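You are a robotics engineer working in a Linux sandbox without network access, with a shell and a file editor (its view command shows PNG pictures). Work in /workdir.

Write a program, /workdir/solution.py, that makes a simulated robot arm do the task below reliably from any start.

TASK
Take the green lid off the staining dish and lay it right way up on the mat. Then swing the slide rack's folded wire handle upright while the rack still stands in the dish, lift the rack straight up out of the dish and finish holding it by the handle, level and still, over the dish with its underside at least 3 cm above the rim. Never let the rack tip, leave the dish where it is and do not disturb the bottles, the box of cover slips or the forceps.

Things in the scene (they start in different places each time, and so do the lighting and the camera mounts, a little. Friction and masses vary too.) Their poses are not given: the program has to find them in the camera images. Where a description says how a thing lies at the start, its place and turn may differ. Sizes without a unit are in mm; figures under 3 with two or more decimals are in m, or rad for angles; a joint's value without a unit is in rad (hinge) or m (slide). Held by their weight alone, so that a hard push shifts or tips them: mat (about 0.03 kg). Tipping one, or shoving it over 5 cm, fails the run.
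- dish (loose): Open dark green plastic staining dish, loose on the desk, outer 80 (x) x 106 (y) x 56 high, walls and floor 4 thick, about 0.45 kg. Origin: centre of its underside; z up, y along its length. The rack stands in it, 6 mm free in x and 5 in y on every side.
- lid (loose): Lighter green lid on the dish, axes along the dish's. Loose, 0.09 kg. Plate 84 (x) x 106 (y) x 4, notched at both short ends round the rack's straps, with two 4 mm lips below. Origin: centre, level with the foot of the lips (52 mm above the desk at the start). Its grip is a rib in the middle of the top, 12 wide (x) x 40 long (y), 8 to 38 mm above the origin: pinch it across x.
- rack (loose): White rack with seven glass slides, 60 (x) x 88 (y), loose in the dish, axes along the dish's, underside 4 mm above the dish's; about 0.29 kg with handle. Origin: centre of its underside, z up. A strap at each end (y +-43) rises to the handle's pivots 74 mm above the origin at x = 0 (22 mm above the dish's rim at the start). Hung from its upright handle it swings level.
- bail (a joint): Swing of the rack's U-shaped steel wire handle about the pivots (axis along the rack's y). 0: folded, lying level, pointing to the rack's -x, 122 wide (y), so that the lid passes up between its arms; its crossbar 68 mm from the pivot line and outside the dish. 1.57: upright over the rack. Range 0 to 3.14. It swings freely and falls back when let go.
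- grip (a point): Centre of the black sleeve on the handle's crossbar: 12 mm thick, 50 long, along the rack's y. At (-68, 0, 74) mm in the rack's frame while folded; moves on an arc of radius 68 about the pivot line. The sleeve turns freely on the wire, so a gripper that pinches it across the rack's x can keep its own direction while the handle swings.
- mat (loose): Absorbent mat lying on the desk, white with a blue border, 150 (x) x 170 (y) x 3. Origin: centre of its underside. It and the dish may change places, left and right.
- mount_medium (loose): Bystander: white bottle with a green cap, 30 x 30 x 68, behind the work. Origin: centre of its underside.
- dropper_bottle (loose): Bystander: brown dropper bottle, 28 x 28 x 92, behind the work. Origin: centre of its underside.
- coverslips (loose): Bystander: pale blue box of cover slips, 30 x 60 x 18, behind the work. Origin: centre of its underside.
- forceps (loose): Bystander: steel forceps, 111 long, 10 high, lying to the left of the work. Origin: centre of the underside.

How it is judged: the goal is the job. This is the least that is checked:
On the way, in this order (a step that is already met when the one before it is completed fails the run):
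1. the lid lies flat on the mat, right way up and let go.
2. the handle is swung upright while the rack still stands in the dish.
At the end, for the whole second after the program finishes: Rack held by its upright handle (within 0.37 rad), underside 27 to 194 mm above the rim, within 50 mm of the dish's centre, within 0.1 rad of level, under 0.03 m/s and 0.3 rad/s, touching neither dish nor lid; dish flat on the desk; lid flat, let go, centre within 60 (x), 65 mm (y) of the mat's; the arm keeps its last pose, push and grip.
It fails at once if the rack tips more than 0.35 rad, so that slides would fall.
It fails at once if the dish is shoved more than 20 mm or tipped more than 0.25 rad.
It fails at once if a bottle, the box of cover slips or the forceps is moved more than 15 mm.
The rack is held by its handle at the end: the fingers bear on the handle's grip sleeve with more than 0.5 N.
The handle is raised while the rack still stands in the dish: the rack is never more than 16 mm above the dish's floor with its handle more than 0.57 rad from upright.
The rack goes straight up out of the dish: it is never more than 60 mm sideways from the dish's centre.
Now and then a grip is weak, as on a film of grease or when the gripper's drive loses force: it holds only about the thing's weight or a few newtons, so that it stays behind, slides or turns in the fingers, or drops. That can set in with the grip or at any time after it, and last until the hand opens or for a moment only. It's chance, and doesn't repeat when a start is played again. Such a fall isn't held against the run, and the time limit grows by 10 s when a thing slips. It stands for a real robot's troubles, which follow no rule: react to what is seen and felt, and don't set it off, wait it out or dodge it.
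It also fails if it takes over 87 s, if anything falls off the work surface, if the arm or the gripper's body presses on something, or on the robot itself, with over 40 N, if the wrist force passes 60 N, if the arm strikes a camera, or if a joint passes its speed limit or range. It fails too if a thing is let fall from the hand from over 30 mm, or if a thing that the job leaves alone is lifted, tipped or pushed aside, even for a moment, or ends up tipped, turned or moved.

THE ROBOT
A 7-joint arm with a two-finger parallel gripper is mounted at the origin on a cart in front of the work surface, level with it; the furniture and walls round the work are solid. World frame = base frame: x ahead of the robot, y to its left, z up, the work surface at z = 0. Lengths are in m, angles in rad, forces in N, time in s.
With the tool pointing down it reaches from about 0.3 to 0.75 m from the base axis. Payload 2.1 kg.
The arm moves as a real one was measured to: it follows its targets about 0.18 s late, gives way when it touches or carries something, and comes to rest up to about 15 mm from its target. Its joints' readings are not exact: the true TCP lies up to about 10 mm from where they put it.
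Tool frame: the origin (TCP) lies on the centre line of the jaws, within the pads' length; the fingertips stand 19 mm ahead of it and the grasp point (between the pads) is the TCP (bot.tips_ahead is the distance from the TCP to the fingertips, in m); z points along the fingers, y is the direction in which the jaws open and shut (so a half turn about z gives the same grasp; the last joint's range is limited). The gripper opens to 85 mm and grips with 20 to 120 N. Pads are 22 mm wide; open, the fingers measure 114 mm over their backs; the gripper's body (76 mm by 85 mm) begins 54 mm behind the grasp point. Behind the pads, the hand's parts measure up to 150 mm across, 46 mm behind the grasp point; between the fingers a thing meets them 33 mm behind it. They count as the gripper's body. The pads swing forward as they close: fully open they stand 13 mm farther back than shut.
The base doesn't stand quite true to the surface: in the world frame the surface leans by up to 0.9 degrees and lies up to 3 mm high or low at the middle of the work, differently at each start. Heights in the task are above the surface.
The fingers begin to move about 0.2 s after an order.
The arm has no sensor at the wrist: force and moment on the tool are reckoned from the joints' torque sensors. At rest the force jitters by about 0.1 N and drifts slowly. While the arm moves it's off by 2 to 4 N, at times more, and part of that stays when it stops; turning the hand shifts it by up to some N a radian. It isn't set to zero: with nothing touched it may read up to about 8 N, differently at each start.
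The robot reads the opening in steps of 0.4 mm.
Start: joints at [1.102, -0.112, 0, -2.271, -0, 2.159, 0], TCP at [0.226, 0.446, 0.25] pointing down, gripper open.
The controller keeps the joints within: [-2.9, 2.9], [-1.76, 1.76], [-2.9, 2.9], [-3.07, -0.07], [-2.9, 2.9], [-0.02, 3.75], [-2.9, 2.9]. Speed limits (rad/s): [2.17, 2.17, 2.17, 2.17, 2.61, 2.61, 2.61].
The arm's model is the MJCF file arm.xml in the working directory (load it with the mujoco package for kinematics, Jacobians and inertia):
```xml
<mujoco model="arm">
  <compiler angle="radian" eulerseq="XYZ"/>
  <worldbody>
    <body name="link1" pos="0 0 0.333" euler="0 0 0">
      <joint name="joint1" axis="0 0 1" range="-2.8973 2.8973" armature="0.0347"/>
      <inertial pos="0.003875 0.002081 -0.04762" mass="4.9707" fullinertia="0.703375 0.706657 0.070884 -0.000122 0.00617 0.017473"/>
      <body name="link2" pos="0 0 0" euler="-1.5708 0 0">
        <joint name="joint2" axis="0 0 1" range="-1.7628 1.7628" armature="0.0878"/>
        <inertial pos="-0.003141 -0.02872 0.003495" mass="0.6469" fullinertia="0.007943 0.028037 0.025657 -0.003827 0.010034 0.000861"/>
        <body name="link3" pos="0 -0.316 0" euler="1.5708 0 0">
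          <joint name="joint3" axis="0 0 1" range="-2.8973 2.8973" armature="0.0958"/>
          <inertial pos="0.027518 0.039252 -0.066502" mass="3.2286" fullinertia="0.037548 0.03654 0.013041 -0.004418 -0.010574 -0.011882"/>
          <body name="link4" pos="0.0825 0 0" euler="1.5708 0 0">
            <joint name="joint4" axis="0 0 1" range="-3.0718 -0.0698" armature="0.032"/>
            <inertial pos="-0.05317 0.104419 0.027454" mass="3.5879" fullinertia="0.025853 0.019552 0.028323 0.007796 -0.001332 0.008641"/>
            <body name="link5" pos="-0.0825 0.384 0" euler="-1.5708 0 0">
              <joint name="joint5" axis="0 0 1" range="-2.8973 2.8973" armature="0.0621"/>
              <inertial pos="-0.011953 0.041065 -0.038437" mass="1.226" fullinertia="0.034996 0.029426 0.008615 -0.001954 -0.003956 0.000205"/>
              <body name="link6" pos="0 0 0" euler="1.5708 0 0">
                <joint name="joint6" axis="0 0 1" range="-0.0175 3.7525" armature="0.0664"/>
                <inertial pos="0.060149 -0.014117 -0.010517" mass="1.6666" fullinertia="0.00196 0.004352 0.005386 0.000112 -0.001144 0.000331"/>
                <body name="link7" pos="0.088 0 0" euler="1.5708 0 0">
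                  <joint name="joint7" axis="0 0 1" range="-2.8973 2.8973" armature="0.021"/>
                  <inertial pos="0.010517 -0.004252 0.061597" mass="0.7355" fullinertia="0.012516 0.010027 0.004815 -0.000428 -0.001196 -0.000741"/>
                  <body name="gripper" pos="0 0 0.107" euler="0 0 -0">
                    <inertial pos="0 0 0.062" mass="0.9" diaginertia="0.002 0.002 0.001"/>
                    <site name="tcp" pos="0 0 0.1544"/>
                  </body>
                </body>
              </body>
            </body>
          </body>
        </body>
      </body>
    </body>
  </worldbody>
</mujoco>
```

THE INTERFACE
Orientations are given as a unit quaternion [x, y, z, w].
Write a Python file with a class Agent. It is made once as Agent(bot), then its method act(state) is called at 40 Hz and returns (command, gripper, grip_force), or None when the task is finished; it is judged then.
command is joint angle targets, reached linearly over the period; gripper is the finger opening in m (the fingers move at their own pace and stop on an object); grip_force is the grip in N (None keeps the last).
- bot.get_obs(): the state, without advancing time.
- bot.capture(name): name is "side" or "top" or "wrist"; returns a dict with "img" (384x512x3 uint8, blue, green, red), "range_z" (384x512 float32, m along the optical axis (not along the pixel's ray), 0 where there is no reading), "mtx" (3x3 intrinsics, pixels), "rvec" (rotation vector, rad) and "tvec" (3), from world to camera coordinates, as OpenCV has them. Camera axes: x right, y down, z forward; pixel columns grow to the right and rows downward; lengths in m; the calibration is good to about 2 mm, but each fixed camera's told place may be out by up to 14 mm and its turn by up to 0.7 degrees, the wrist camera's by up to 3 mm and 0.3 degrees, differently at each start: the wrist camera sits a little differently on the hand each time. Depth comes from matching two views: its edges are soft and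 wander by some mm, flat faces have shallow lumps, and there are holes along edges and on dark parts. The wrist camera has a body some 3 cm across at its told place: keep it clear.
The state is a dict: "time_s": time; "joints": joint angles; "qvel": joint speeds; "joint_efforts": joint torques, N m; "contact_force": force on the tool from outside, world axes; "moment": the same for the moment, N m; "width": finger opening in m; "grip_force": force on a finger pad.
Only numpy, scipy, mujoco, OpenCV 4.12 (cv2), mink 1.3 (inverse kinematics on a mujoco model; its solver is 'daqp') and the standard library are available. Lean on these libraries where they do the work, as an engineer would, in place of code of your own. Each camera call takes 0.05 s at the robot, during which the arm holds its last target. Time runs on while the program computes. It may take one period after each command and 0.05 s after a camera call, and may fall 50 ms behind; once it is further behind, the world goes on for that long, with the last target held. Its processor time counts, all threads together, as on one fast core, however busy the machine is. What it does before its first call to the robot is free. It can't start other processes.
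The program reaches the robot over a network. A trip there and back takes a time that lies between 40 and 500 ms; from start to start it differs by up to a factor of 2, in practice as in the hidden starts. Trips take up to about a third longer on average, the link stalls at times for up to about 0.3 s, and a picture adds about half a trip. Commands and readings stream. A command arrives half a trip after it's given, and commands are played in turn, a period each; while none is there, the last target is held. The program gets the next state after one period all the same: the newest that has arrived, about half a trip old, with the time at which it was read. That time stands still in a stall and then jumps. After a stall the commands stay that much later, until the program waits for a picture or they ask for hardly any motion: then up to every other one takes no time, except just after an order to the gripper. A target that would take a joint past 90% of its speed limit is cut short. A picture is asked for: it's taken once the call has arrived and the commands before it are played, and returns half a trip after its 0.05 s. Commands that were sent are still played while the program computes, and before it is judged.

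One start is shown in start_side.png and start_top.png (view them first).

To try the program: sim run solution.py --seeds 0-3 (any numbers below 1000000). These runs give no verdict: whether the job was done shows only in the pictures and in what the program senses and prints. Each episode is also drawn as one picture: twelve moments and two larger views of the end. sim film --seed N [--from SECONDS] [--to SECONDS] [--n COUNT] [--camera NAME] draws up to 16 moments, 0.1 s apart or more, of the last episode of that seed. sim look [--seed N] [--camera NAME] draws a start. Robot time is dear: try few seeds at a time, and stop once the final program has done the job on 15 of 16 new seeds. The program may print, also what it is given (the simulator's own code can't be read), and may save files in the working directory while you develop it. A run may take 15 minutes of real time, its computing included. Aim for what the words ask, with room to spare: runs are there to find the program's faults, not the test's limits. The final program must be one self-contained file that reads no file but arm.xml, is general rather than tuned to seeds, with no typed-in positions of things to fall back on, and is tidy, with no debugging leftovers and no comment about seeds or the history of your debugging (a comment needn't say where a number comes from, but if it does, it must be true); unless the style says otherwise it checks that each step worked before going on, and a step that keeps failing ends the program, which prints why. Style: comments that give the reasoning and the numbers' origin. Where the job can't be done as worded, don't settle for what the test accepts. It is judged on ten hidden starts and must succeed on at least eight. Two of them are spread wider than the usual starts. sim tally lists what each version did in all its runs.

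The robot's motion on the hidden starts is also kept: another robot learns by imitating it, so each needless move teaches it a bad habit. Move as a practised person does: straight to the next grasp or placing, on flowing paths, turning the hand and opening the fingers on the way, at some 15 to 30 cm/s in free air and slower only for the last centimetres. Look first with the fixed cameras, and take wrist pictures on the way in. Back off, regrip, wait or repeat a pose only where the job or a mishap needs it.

View /workdir/start_side.png

View /workdir/start_top.png

```bash
cd /workdir; ls -la; sim --help; sim run --help; sim look --help; sim film --help; nproc; python -c "import matplotlib; print(matplotlib.__version__)"
```

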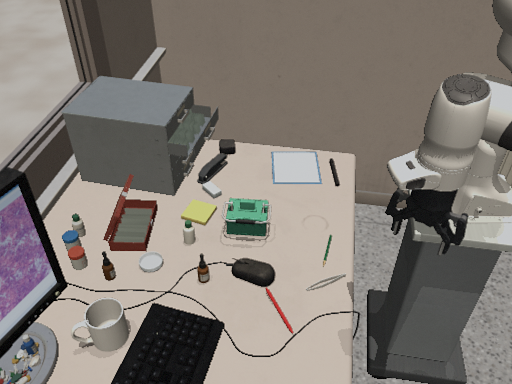

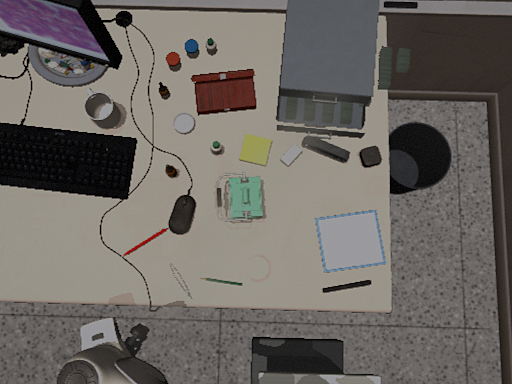

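```text
total 584
drwxr-xr-x  3 agent agent   4096 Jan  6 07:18 .
drwxr-xr-x 23 root  root    4096 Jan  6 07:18 ..
-rw-r--r--  1 agent agent   2535 Jan  1  1970 arm.xml
drwxr-xr-x  2 agent agent   4096 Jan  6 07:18 pics
-rw-r--r--  1 agent agent 272055 Jan  1  1970 start_side.png
-rw-r--r--  1 agent agent 303430 Jan  1  1970 start_top.png
usage: sim [-h] {run,look,film,tally} ...

positional arguments:
  {run,look,film,tally}

options:
  -h, --help            show this help message and exit
usage: sim run [-h] [--seeds SEEDS] [--film] program

positional arguments:
  program

options:
  -h, --help     show this help message and exit
  --seeds SEEDS
  --film
usage: sim look [-h] [--seed SEED] [--camera CAMERA]

options:
  -h, --help       show this help message and exit
  --seed SEED
  --camera CAMERA
usage: sim film [-h] [--seed SEED] [--from START] [--to STOP] [--n N]
                [--camera CAMERA]

options:
  -h, --help       show this help message and exit
  --seed SEED
  --from START
  --to STOP
  --n N
  --camera CAMERA
4
Traceback (most recent call last):
  File "<string>", line 1, in <module>
    import matplotlib; print(matplotlib.__version__)
    ^^^^^^^^^^^^^^^^^
ModuleNotFoundError: No module named 'matplotlib'
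```

```bash
cd /workdir; cat > grab.py <<'E'
import numpy as np, pickle, time, os
class Agent:
    def __init__(s,bot):
        s.bot=bot; print([a for a in dir(bot) if not a.startswith('_')], bot.tips_ahead)
    def act(s,st):
        d={'st':st}
        print(st)
        for n in ('top','side','wrist'):
            d[n]=s.bot.capture(n); print(n,s.bot.get_obs()['time_s'], d[n]['mtx'].ravel(), d[n]['rvec'].ravel(), d[n]['tvec'].ravel())
        os.makedirs('data',exist_ok=True)
        pickle.dump(d,open('data/s%d.pk'%len(os.listdir('data')),'wb'))
        return None
E
sim run grab.py --seeds 0-5; ls pics data; sim look --seed 1; sim tally
```

```text
seed 0: ran (1.89 s)
  peaks (forces smoothed over 0.04 s; joint_speed as a share of its limit): {'wrist_N': 0.05, 'joint_speed': 0.0}
  printed:
    ['IKError', 'capture', 'get_obs', 'tips_ahead'] 0.019
    {'time_s': 0.0, 'joints': array([ 1.10199353e+00, -1.08215512e-01,  1.28143231e-05, -2.27053638e+00,
           -1.92187051e-07,  2.15911176e+00,  1.25718803e-05]), 'qvel': array([-0.00338569, -0.00196417, -0.00271145, -0.00052998,  0.00165828,
            0.00521885,  0.00064071]), 'joint_efforts': array([  0.39446732, -27.75512361,   0.24772026,  22.84258387,
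             0.75373286,   2.14982097,  -0.09535234]), 'contact_force': array([ 1.66077908,  1.52999851, -2.45672595]), 'moment': array([ 0.18268115, -0.38002411, -0.11488687]), 'grip_force': 0.0, 'width': 0.08532000000000001}
    top 0.15 [505.70074798   0.         251.06793839   0.         505.70074798
     194.23555045   0.           0.           1.        ] [ 2.126615   -2.13439347  0.17308075] [0.19487963 0.62882646 1.28827856]
    side 0.35 [482.55080154   0.         252.26578943   0.         482.55080154
     195.72696993   0.           0.           1.        ] [ 0.25977358 -2.76466396  1.27603622] [0.62073163 0.01730015 1.40867576]
    wrist 0.5417 [272.30717772   0.         257.74448557   0.         272.30717772
     190.48375003   0.           0.           1.        ] [-0.70706615 -2.96147646 -0.43189782] [-0.00589906 -0.51626034  0.23542468]
seed 1: ran (2.12 s)
  peaks (forces smoothed over 0.04 s; joint_speed as a share of its limit): {'wrist_N': 0.06, 'joint_speed': 0.0}
  printed:
    ['IKError', 'capture', 'get_obs', 'tips_ahead'] 0.019
    {'time_s': 0.0, 'joints': array([ 1.10200158e+00, -1.08213110e-01,  1.41085094e-06, -2.27054540e+00,
            1.93259541e-06,  2.15913660e+00, -3.18470734e-06]), 'qvel': array([-0.00279855, -0.00028113,  0.00392583,  0.00278506,  0.00178309,
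            0.00265067,  0.00148109]), 'joint_efforts': array([  0.3302464 , -26.64436146,   0.19812358,  23.77606931,
             0.5556163 ,   2.97368704,  -0.12232845]), 'contact_force': array([-0.23133211, -2.64358896, -0.66547241]), 'moment': array([-0.10690354,  0.03080692, -0.13336005]), 'grip_force': 0.0, 'width': 0.08532000000000001}
    top 0.2 [505.70074798   0.         251.06793839   0.         505.70074798
     194.23555045   0.           0.           1.        ] [ 2.13288502 -2.17349359  0.14397939] [0.19741797 0.58415082 1.2997029 ]
    side 0.4667 [482.55080154   0.         252.26578943   0.         482.55080154
     195.72696993   0.           0.           1.        ] [ 0.24298572 -2.78847071  1.28473829] [0.61390353 0.01889384 1.44014559]
    wrist 0.75 [272.30717772   0.         257.74448557   0.         272.30717772
     190.48375003   0.           0.           1.        ] [-0.70706571 -2.9614733  -0.43190898] [-0.00590041 -0.51626266  0.23542163]
seed 2: ran (1.84 s)
  peaks (forces smoothed over 0.04 s; joint_speed as a share of its limit): {'wrist_N': 0.03, 'joint_speed': 0.0}
  printed:
    ['IKError', 'capture', 'get_obs', 'tips_ahead'] 0.019
    {'time_s': 0.0, 'joints': array([ 1.10201219e+00, -1.08207007e-01,  6.42450296e-06, -2.27053667e+00,
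           -6.52437738e-06,  2.15913800e+00,  2.15956610e-06]), 'qvel': array([ 0.00214665,  0.00128901,  0.0021964 , -0.00244184,  0.00200276,
            0.00108949,  0.00020006]), 'joint_efforts': array([-1.09241103e-01, -2.79780000e+01, -2.16159596e-01,  2.36739652e+01,
            4.15197619e-01,  2.69378056e+00, -8.45415037e-04]), 'contact_force': array([-0.1390312 , -0.03309396, -2.42365523]), 'moment': array([ 0.1018673 ,  0.16006523, -0.0121077 ]), 'grip_force': 0.0, 'width': 0.08532000000000001}
    top 0.1333 [505.70074798   0.         251.06793839   0.         505.70074798
     194.23555045   0.           0.           1.        ] [ 2.08988542 -2.15791813  0.16303952] [0.20217136 0.60976766 1.31138688]
    side 0.3167 [482.55080154   0.         252.26578943   0.         482.55080154
     195.72696993   0.           0.           1.        ] [ 0.24373699 -2.76190669  1.24022842] [ 0.66330196 -0.00485188  1.41015087]
    wrist 0.5 [272.30717772   0.         257.74448557   0.         272.30717772
     190.48375003   0.           0.           1.        ] [-0.70706719 -2.96147701 -0.43189532] [-0.005905   -0.51625901  0.2354256 ]
seed 3: ran (1.95 s)
  peaks (forces smoothed over 0.04 s; joint_speed as a share of its limit): {'wrist_N': 0.05, 'joint_speed': 0.0}
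  printed:
    ['IKError', 'capture', 'get_obs', 'tips_ahead'] 0.019
    {'time_s': 0.0, 'joints': array([ 1.10200459e+00, -1.08205967e-01, -1.18903936e-06, -2.27053540e+00,
            1.27222841e-05,  2.15912786e+00,  4.69906895e-06]), 'qvel': array([ 2.13304821e-04,  2.07157247e-03, -7.54191915e-04, -2.30137263e-03,
           -8.71323189e-06, -2.55903657e-03,  1.36593114e-04]), 'joint_efforts': array([ 6.24792977e-01, -2.59156339e+01,  5.25796299e-01,  2.13864005e+01,
            6.38637578e-01,  2.08446516e+00,  2.38798734e-04]), 'contact_force': array([1.08244142, 0.78105302, 1.63515718]), 'moment': array([ 0.09727285, -0.11656307, -0.02242931]), 'grip_force': 0.0, 'width': 0.08532000000000001}
    top 0.1583 [505.70074798   0.         251.06793839   0.         505.70074798
     194.23555045   0.           0.           1.        ] [ 2.1194353  -2.1458993   0.17447014] [0.18191899 0.60390502 1.3055078 ]
    side 0.375 [482.55080154   0.         252.26578943   0.         482.55080154
     195.72696993   0.           0.           1.        ] [ 0.32357624 -2.75554272  1.26697675] [0.64024077 0.03122463 1.40717284]
    wrist 0.5917 [272.30717772   0.         257.74448557   0.         272.30717772
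     190.48375003   0.           0.           1.        ] [-0.70706662 -2.96147733 -0.43189506] [-0.00590106 -0.51626029  0.23542438]
seed 4: ran (1.87 s)
  peaks (forces smoothed over 0.04 s; joint_speed as a share of its limit): {'wrist_N': 0.05, 'joint_speed': 0.0}
  printed:
    ['IKError', 'capture', 'get_obs', 'tips_ahead'] 0.019
    {'time_s': 0.0, 'joints': array([ 1.10200331e+00, -1.08212077e-01,  4.55245853e-06, -2.27053209e+00,
            3.78156689e-06,  2.15913209e+00, -1.26351107e-05]), 'qvel': array([-9.15734726e-04, -1.57297549e-03, -1.59350382e-03,  3.04985251e-04,
            9.63912250e-04, -3.68615679e-04,  7.69287239e-05]), 'joint_efforts': array([-1.34473719e+00, -2.68847226e+01, -1.44738784e+00,  2.40160644e+01,
           -1.81143906e-02,  3.21516209e+00, -2.12594041e-01]), 'contact_force': array([-3.58466242, -1.01428436, -0.67362384]), 'moment': array([-0.09764489,  0.53506263, -0.20267418]), 'grip_force': 0.0, 'width': 0.08532000000000001}
    top 0.1417 [505.70074798   0.         251.06793839   0.         505.70074798
     194.23555045   0.           0.           1.        ] [ 2.10040932 -2.18036668  0.18293676] [0.19688175 0.61702933 1.27920754]
    side 0.3333 [482.55080154   0.         252.26578943   0.         482.55080154
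     195.72696993   0.           0.           1.        ] [ 0.33964097 -2.76784819  1.29715483] [0.63959585 0.0693342  1.42419346]
    wrist 0.525 [272.30717772   0.         257.74448557   0.         272.30717772
     190.48375003   0.           0.           1.        ] [-0.70706624 -2.96147304 -0.43190922] [-0.00589942 -0.5162631   0.23542119]
seed 5: ran (1.87 s)
  peaks (forces smoothed over 0.04 s; joint_speed as a share of its limit): {'wrist_N': 0.04, 'joint_speed': 0.0}
  printed:
    ['IKError', 'capture', 'get_obs', 'tips_ahead'] 0.019
    {'time_s': 0.0, 'joints': array([ 1.10200520e+00, -1.08215694e-01,  2.44222430e-06, -2.27055034e+00,
            5.27183939e-06,  2.15911655e+00, -1.52727134e-05]), 'qvel': array([-0.00162414, -0.00332895,  0.00125832,  0.00031223,  0.00172406,
           -0.00400117, -0.0019855 ]), 'joint_efforts': array([ -0.26538555, -27.38757246,  -0.41782461,  23.59171832,
             0.93374929,   3.09857846,   0.3257341 ]), 'contact_force': array([-0.34126998, -1.5480244 , -0.55267726]), 'moment': array([-0.45179247, -0.00753476,  0.31488959]), 'grip_force': 0.0, 'width': 0.08532000000000001}
    top 0.1417 [505.70074798   0.         251.06793839   0.         505.70074798
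     194.23555045   0.           0.           1.        ] [ 2.09612515 -2.15159831  0.17865233] [0.19219972 0.6095818  1.29829276]
    side 0.3333 [482.55080154   0.         252.26578943   0.         482.55080154
     195.72696993   0.           0.           1.        ] [ 0.2201175  -2.78682899  1.23311829] [ 0.6308754  -0.02033709  1.41232276]
    wrist 0.5333 [272.30717772   0.         257.74448557   0.         272.30717772
     190.48375003   0.           0.           1.        ] [-0.70706704 -2.96147749 -0.43189473] [-0.00590451 -0.51625866  0.23542622]
6 run
data:
s0.pk
s1.pk
s2.pk
s3.pk
s4.pk
s5.pk

pics:
picture: /workdir/pics/look_1.png
version 1, grab.py: 6 runs, on seeds 0-5; peak wrist force 0 N, highest fall 0 mm, largest shift of a thing to be left alone 0 mm
The program as it stands hasn't run.
```

```bash
cd /workdir; cat > v.py <<'E'
import pickle,cv2,numpy as np
D=[pickle.load(open(f'data/s{i}.pk','rb')) for i in range(6)]
for n in('top','side'):
    cv2.imwrite(f'pics/{n}.png',np.vstack([np.hstack([d[n]['img'] for d in D[k:k+3]]) for k in(0,3)]))
d=D[0]
def dv(z,a,b): return cv2.applyColorMap(np.clip((z-a)/(b-a)*255,0,255).astype('u1'),cv2.COLORMAP_JET)*(z>0)[...,None]
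cv2.imwrite('pics/w.png',np.vstack([np.hstack([d[n]['img'] for n in('top','side','wrist')]),np.hstack([dv(d['top']['range_z'],1.1,1.5),dv(d['side']['range_z'],.8,1.6),dv(d['wrist']['range_z'],0,.5)])]))
E
python v.py
```

View /workdir/pics/top.png

View /workdir/pics/side.png

View /workdir/pics/w.png

View /workdir/pics/look_1.png

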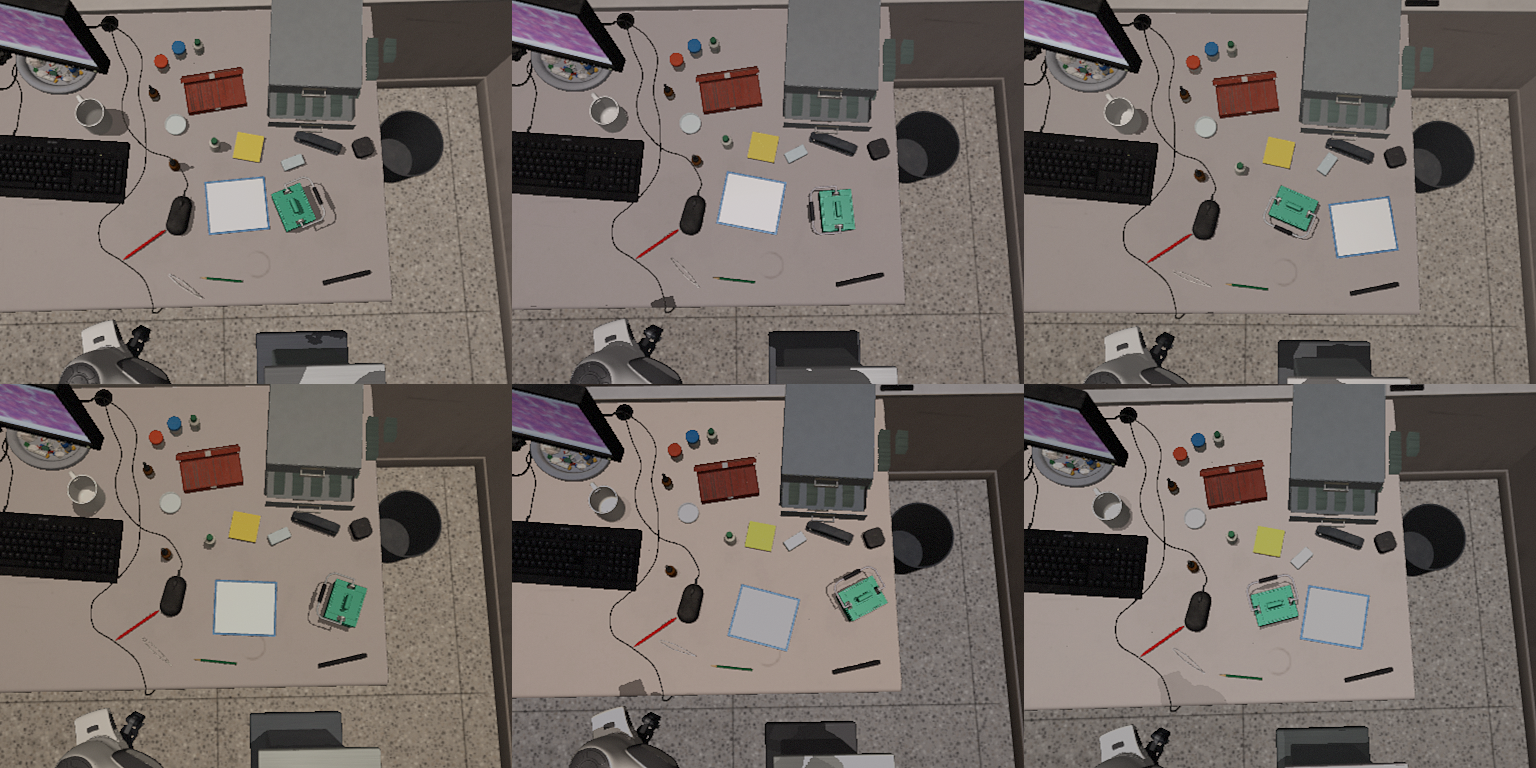

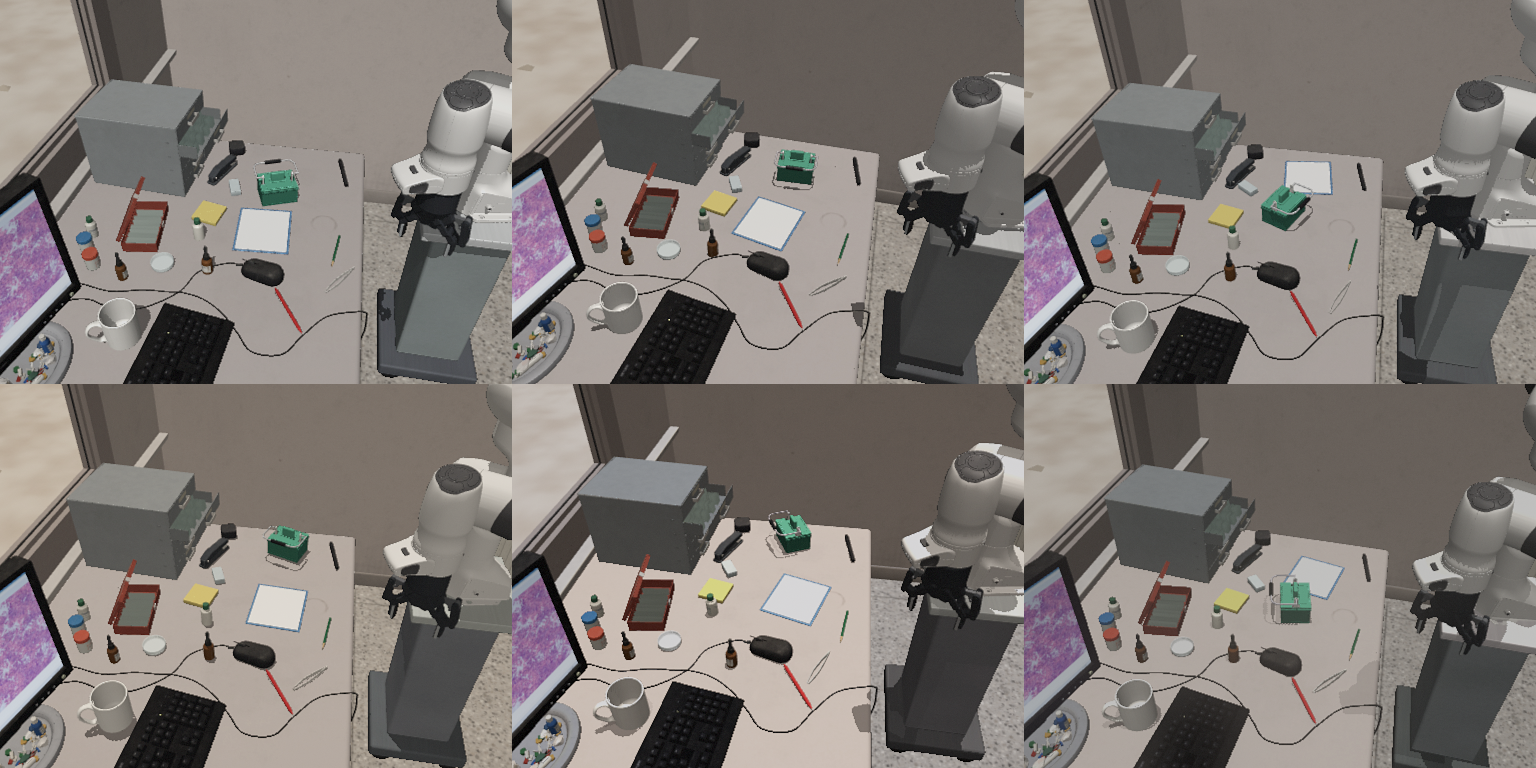

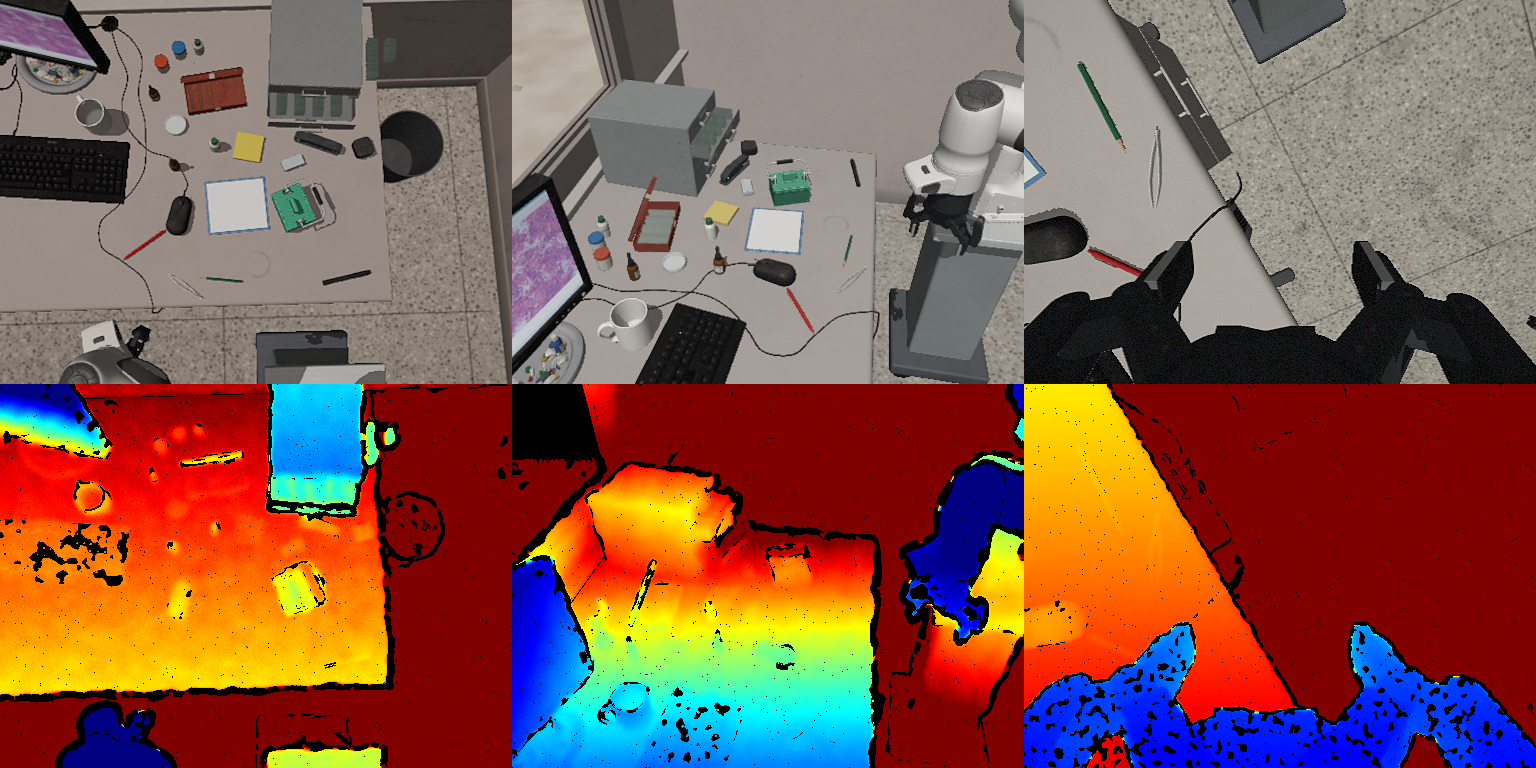

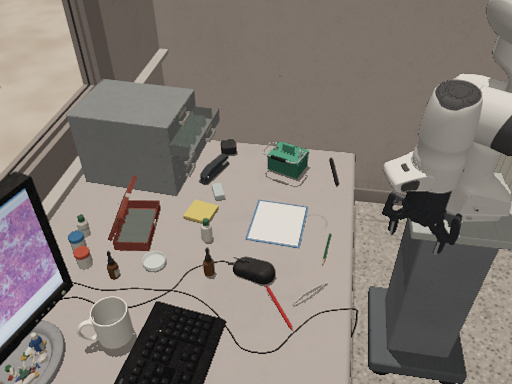

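```bash
cd /workdir; cat > v2.py <<'E'
import pickle,cv2,numpy as np,mujoco
np.set_printoptions(precision=4,suppress=True)
D=[pickle.load(open(f'data/s{i}.pk','rb')) for i in range(6)]
m=mujoco.MjModel.from_xml_path('arm.xml');dd=mujoco.MjData(m)
def cloud(c):
    z=c['range_z'];v,u=np.indices(z.shape);K=c['mtx'];R=cv2.Rodrigues(c['rvec'])[0]
    P=np.stack([(u-K[0,2])/K[0,0]*z,(v-K[1,2])/K[1,1]*z,z],-1)
    return (P-c['tvec'].ravel())@R
outs=[]
for d in D:
    dd.qpos[:]=d['st']['joints'];mujoco.mj_kinematics(m,dd);p=dd.site_xpos[0];Rt=dd.site_xmat[0].reshape(3,3)
    c=d['wrist'];R=cv2.Rodrigues(c['rvec'])[0];o=-R.T@c['tvec'].ravel()
    print(p,'cam in tool',Rt.T@(o-p),(Rt.T@R.T).ravel())
    for n in('top','side'):
        c=d[n];R=cv2.Rodrigues(c['rvec'])[0];print(n,-R.T@c['tvec'].ravel())
    P=cloud(d['top']);h=cv2.cvtColor(d['top']['img'],cv2.COLOR_BGR2HSV)
    g=(h[...,0]>65)&(h[...,0]<90)&(h[...,1]>110)&(h[...,2]>90)&(P[...,0]<.65)&(d['top']['range_z']>0)
    print('lid',np.median(P[g],0),np.median(h[g],0),g.sum())
    g=(h[...,0]>95)&(h[...,0]<115)&(h[...,1]>60)&(h[...,2]>90)&(P[...,0]<.65)&(P[...,0]>.3)&(abs(P[...,2])<.02)&(d['top']['range_z']>0)
    print('mat',np.mean(P[g],0),np.median(h[g],0),g.sum())
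    u,v=np.median(np.nonzero(g)[1]),0
    outs.append(cv2.resize(d['top']['img'][130:290,200:400],None,fx=3,fy=3,interpolation=cv2.INTER_CUBIC))
print(Rt)
cv2.imwrite('pics/a.png',np.vstack([np.hstack(outs[:3]),np.hstack(outs[3:])]))
P=cloud(D[0]['top']);ok=D[0]['top']['range_z']>0
for x in np.arange(.9,.25,-.03):
    print('%.2f'%x,' '.join('%4d'%(1000*np.percentile(P[k,2],90)) if (k:=ok&(abs(P[...,0]-x)<.015)&(abs(P[...,1]-y)<.015)).any() else '   .' for y in np.arange(.36,-.42,-.03)))
P=cloud(D[0]['wrist']);dd.qpos[:]=D[0]['st']['joints'];mujoco.mj_kinematics(m,dd);T=(P-p)@Rt
for uv in[(160,248),(335,248),(150,260),(345,260)]: print(T[uv[1],uv[0]])
E
python v2.py
```

View /workdir/pics/a.png

```text
[0.2258 0.4459 0.2487] cam in tool [-0.0726 -0.0057 -0.124 ] [-0.0001  0.9575  0.2885 -1.      0.0001 -0.0006 -0.0006 -0.2885  0.9575]
top [0.3835 0.1623 1.3996]
side [0.4251 1.1604 0.9493]
lid [0.5768 0.0747 0.0677] [ 78. 139. 142.] 1081
mat [0.557  0.2236 0.0123] [104.  121.5 149. ] 244
[0.2258 0.4459 0.2487] cam in tool [-0.0726 -0.0057 -0.124 ] [-0.0002  0.9575  0.2885 -1.      0.     -0.0006 -0.0006 -0.2885  0.9575]
top [0.3808 0.171  1.3885]
side [0.388  1.1673 0.9369]
lid [ 0.5772 -0.0268  0.0597] [ 79. 115. 146.] 467
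mat [0.5598 0.2037 0.003 ] [105. 101. 163.] 259
[0.2258 0.4459 0.2487] cam in tool [-0.0726 -0.0057 -0.124 ] [-0.0002  0.9575  0.2885 -1.      0.     -0.0006 -0.0006 -0.2885  0.9575]
top [0.4044 0.1844 1.3768]
side [0.4028 1.1585 0.9304]
lid [0.5908 0.1455 0.0588] [ 79. 126. 145.] 1103
mat [ 0.5425 -0.0449  0.0037] [105.  120.5 144. ] 376
[0.2258 0.4459 0.2487] cam in tool [-0.0726 -0.0057 -0.124 ] [-0.0001  0.9575  0.2885 -1.      0.     -0.0006 -0.0006 -0.2885  0.9575]
top [0.4109 0.1894 1.3656]
side [0.4321 1.1712 0.945 ]
lid [ 0.5183 -0.0565  0.0612] [ 76. 129. 138.] 1112
mat [0.5066 0.2052 0.0054] [104. 121. 136.] 351
[0.2258 0.4459 0.2487] cam in tool [-0.0726 -0.0057 -0.124 ] [-0.0001  0.9575  0.2885 -1.      0.     -0.0006 -0.0006 -0.2885  0.9575]
top [0.3751 0.1661 1.3877]
side [0.4272 1.1473 0.9457]
lid [ 0.5564 -0.0865  0.0489] [ 77. 118. 157.] 950
mat [ 0.5178  0.1767 -0.0067] [104.  99. 162.] 319
[0.2258 0.4459 0.2487] cam in tool [-0.0726 -0.0057 -0.124 ] [-0.0001  0.9575  0.2885 -1.      0.     -0.0006 -0.0006 -0.2885  0.9575]
top [0.4098 0.1889 1.361 ]
side [0.4173 1.1714 0.9465]
lid [0.5529 0.1801 0.0486] [ 79. 124. 161.] 1114
mat [ 0.5235  0.0167 -0.0086] [104.  112.5 163. ] 388
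[[ 0.4518  0.8921 -0.0014]
 [ 0.8921 -0.4518 -0.0028]
 [-0.0032 -0.     -1.    ]]
0.90   26   23   27   27   23   26   25   18  260  264  263  260  261  262  260  258  180  184    7    .    .    .    . -572 -596 -690 -724
0.87   31   33   29   29   33   30   18   19  258  261  260  261  261  262  260  257  168   18    7    .    .    .    . -495    . -701 -717
0.84   31   22   17   16   19   19   15   18  254  258  257  258  258  260  257  257   42   14    6    .    . -365 -385    .    .    . -704
0.81   30   20   20   18   18   26   23   18  184  191  189  182  191  189  184  166   29   16   14    . -246    .    . -474    .    .    .
0.78   17   19   31   51   13   28   30   28  146  159  155  159  175  172  168  159   18   18   14 -119 -170    . -429 -472 -514 -534 -566
0.75   17   15   40   62   15   25   29   28   14   10   14   50   50  156  158   19   35   34    9  -73    .    .    .    . -521 -524 -563
0.72   18   17   14   16   15   18   23   21   16   23   31   25   13   17   20   15   36   33    7  -44    .    .    .    . -598 -703 -751
0.69   21   21   16   15   14   13   15   16   14   29   29   20   10    8    9   14   15   10    7    .    .    . -394 -479 -595 -710 -739
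0.66   15   11   13   17   18   17   18   14   17   20   32   39   27    8    7    8   10    8    3    . -195 -266 -381 -536    . -734 -736
0.63   29   16   21   22   22   17   17   14   46   69   72   41   66   10   12   13   15   10    7  -36 -162 -262    .    .    . -705 -737
0.60   49   20   21   19   19   16   15   13   72   86   80   64   62   22   14   12   11   11    5 -123    .    .    .    .    . -720 -738
0.57   51   18   16   18   20   17   16   17   57   83   92   69   33   26   13   11   11   12    8  -40    .    . -431 -571 -609 -712 -736
0.54   49   17   16   19   20   17   14   18   24   72   77   67   42   11   11    9    6    7    8    .    . -274 -454    .    . -727 -739
0.51   28   12   15   14   19   20   15   15   12   56   52   26   14   12    9    5    5    9    8    .    .    .    .    .    . -730 -740
0.48   15   15   15   14   14   17   18   18   16   14   15   12   11   10    7    5    5    8    7    .    .    .    .    .    . -721 -737
0.45   14   15   14   14   10   11   15   16   13   13   13    9    6    8    8   11   10    7    5    .    .    .    .    .    . -723 -747
0.42   12   12   14   14   15   15   12   12   11   12   13    7    7    7    6   12   15    9    6    .    .    .    .    .    . -701 -734
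0.39   16   14   17   18   18   14   13   11   12   12   13    8    8   10    8   15   17   11    9    .    .    .    .    .    . -713 -729
0.36   19   17   14   15   12   11   13   12   11   10    9    9    9    9    9    9    9    9    9    .    .    .    .    .    . -720 -742
0.33   13   16   13   14   14    9   13    9    6    6    5    7    8    7    7    7   10    7   -3    .    .    .    .    . -709 -726 -737
0.30    .    .    .    .    .    .    .    .    . -227    . -170 -247 -492    .    .    . -444 -581    .    .    .    .    . -706 -730 -736
0.27  540 -719 -718 -721 -717 -718 -707 -695 -719 -716 -715 -720 -719 -689 -704 -711 -709 -722 -705 -718 -729 -730 -725 -722 -726 -737 -739
[-0.0062  0.0428 -0.0026]
[-0.0726 -0.0057 -0.124 ]
[-0.0071  0.0428 -0.0154]
[-0.0078 -0.0448 -0.0165]
```

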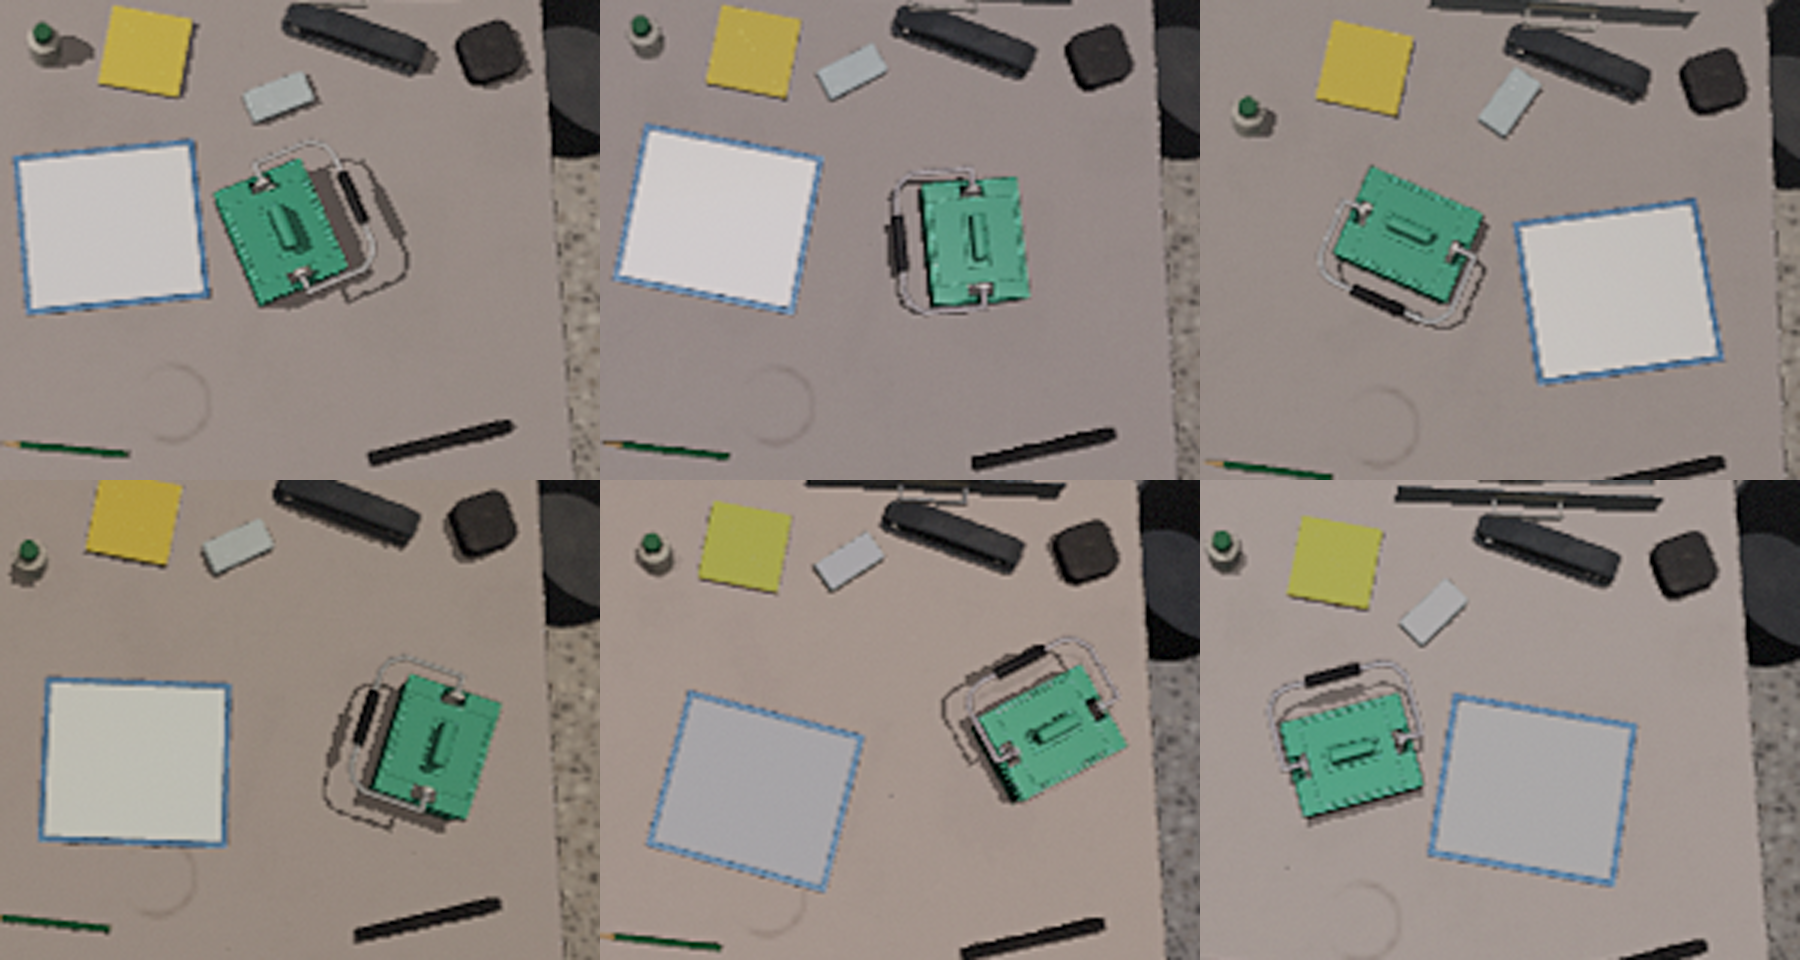

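```bash
cd /workdir; cat > sysid.py <<'E'
import numpy as np, pickle, os, cv2, mujoco, mink, time
from scipy.spatial.transform import Rotation as Rot
def down(y): return np.array([[np.cos(y),np.sin(y),0],[np.sin(y),-np.cos(y),0],[0,0,-1.]])
def cloud(c):
    z=c['range_z'];v,u=np.indices(z.shape);K=c['mtx'];R=cv2.Rodrigues(c['rvec'])[0]
    P=np.stack([(u-K[0,2])/K[0,0]*z,(v-K[1,2])/K[1,1]*z,z],-1)
    return (P-c['tvec'].ravel())@R
class Agent:
    def __init__(s,bot):
        s.bot=bot;s.m=mujoco.MjModel.from_xml_path('arm.xml');s.c=mink.Configuration(s.m)
        s.t=mink.FrameTask('tcp','site',1,1,lm_damping=1e-3);s.po=mink.PostureTask(s.m,[0,0,.05,0,0,0,0]);s.po.set_target(np.zeros(7))
        s.g=s.run();s.log=[];s.pics=[];s.w=.085
    def ik(s,p):
        s.t.set_target(mink.SE3.from_rotation_and_translation(mink.SO3.from_matrix(down(p[3])),p[:3]))
        for _ in range(2): s.c.integrate_inplace(mink.solve_ik(s.c,[s.t,s.po],1,'daqp',1e-6),1)
        return s.c.q.copy()
    def cap(s,n):
        c=s.bot.capture(n);s.pics.append((n,len(s.log),s.bot.get_obs(),c));return c
    def go(s,p,T,hold=0):
        a=s.p.copy();p=np.array(p);n=int(T*40)
        for i in range(1,n+1):
            u=i/n;s.p=a+(p-a)*(u**3*(10-15*u+6*u*u));yield
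        for i in range(int(hold*40)): yield
    def run(s):
        s.c.update(s.st['joints']);T=s.c.get_transform_frame_to_world('tcp','site');R=T.rotation().as_matrix()
        s.p=np.r_[T.translation(),np.arctan2(R[1,0],R[0,0])]
        c=s.cap('top');P=cloud(c);h=cv2.cvtColor(c['img'],cv2.COLOR_BGR2HSV)
        g=(h[...,0]>65)&(h[...,0]<90)&(h[...,1]>80)&(h[...,2]>90)&(P[...,0]<.68)&(P[...,0]>.4)&(c['range_z']>0)&(P[...,2]>.035)&(P[...,2]<.11)
        (x,y),(a,b),an=cv2.minAreaRect(P[g][:,:2].astype('f4'));yaw=np.radians(an)+(0 if a>b else np.pi/2)
        yaw=(yaw+np.pi/2)%np.pi-np.pi/2
        yield from s.go([x,y,.22,yaw],2.2); s.cap('wrist')
        yield from s.go([x,y,.22,yaw],.5); s.cap('wrist')
        s.w=.045
        yield from s.go([x,y,.17,yaw],.8,.6); s.cap('wrist')
        yield from s.go([x,y,.135,yaw],1,.6); s.cap('wrist')
        s.w=.012
        yield from s.go([x,y,.19,yaw],1.2,.6); s.cap('wrist')
        e=np.array([-np.sin(yaw),np.cos(yaw)])*.068
        s.w=.04
        yield from s.go([x+e[0],y+e[1],.19,yaw],1,.6); s.cap('wrist')
        yield from s.go([x+e[0],y+e[1],.14,yaw],1,.6); s.cap('wrist')
        s.w=0
        for i in range(1,81):
            u=i/80;t=np.pi/2*u**3*(10-15*u+6*u*u);s.p=np.array([x+e[0]*np.cos(t),y+e[1]*np.cos(t),.14+.068*np.sin(t),yaw]);yield
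        yield from s.go([x,y,.30,yaw],2,.6);s.cap('wrist');s.w=.085
        yield from s.go([x-.08,y+.1,.2,yaw+.5],1.2,.5)
        yield from s.go([x-.08,y+.08,.2,yaw+.5],1.5,.3)
        yield from s.go([x-.06,y+.08,.2,yaw+.4],1.5,.3)
        yield from s.go([x-.06,y-.08,.17,yaw-.3],1.2,.6);s.cap('wrist');s.cap('top');s.cap('side')
    def act(s,st):
        s.st=st
        try: next(s.g)
        except StopIteration:
            pickle.dump((s.log,s.pics),open('data/id%d.pk'%len([f for f in os.listdir('data') if f.startswith('id')]),'wb'));return None
        q=s.ik(s.p);s.log.append((s.p.copy(),q,s.w,st));return q,s.w,20
E
sim run sysid.py --seeds 0-2; ls data pics
```

```text
seed 0: ran (26.27 s)
  peaks (forces smoothed over 0.04 s; joint_speed as a share of its limit): {'wrist_N': 1.38, 'joint_speed': 0.37}
seed 1: ran (27.12 s)
  peaks (forces smoothed over 0.04 s; joint_speed as a share of its limit): {'wrist_N': 1.28, 'joint_speed': 0.55}
seed 2: ran (25.98 s)
  peaks (forces smoothed over 0.04 s; joint_speed as a share of its limit): {'wrist_N': 1.32, 'joint_speed': 0.42}
seed 0 drawn, picture: /workdir/pics/film_9_0.png
seed 1 drawn, picture: /workdir/pics/film_9_1.png
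seed 2 drawn, picture: /workdir/pics/film_9_2.png
3 run
data:
id0.pk
id1.pk
id2.pk
s0.pk
s1.pk
s2.pk
s3.pk
s4.pk
s5.pk

pics:
a.png
film_9_0.png
film_9_1.png
film_9_2.png
look_1.png
side.png
top.png
w.png
```

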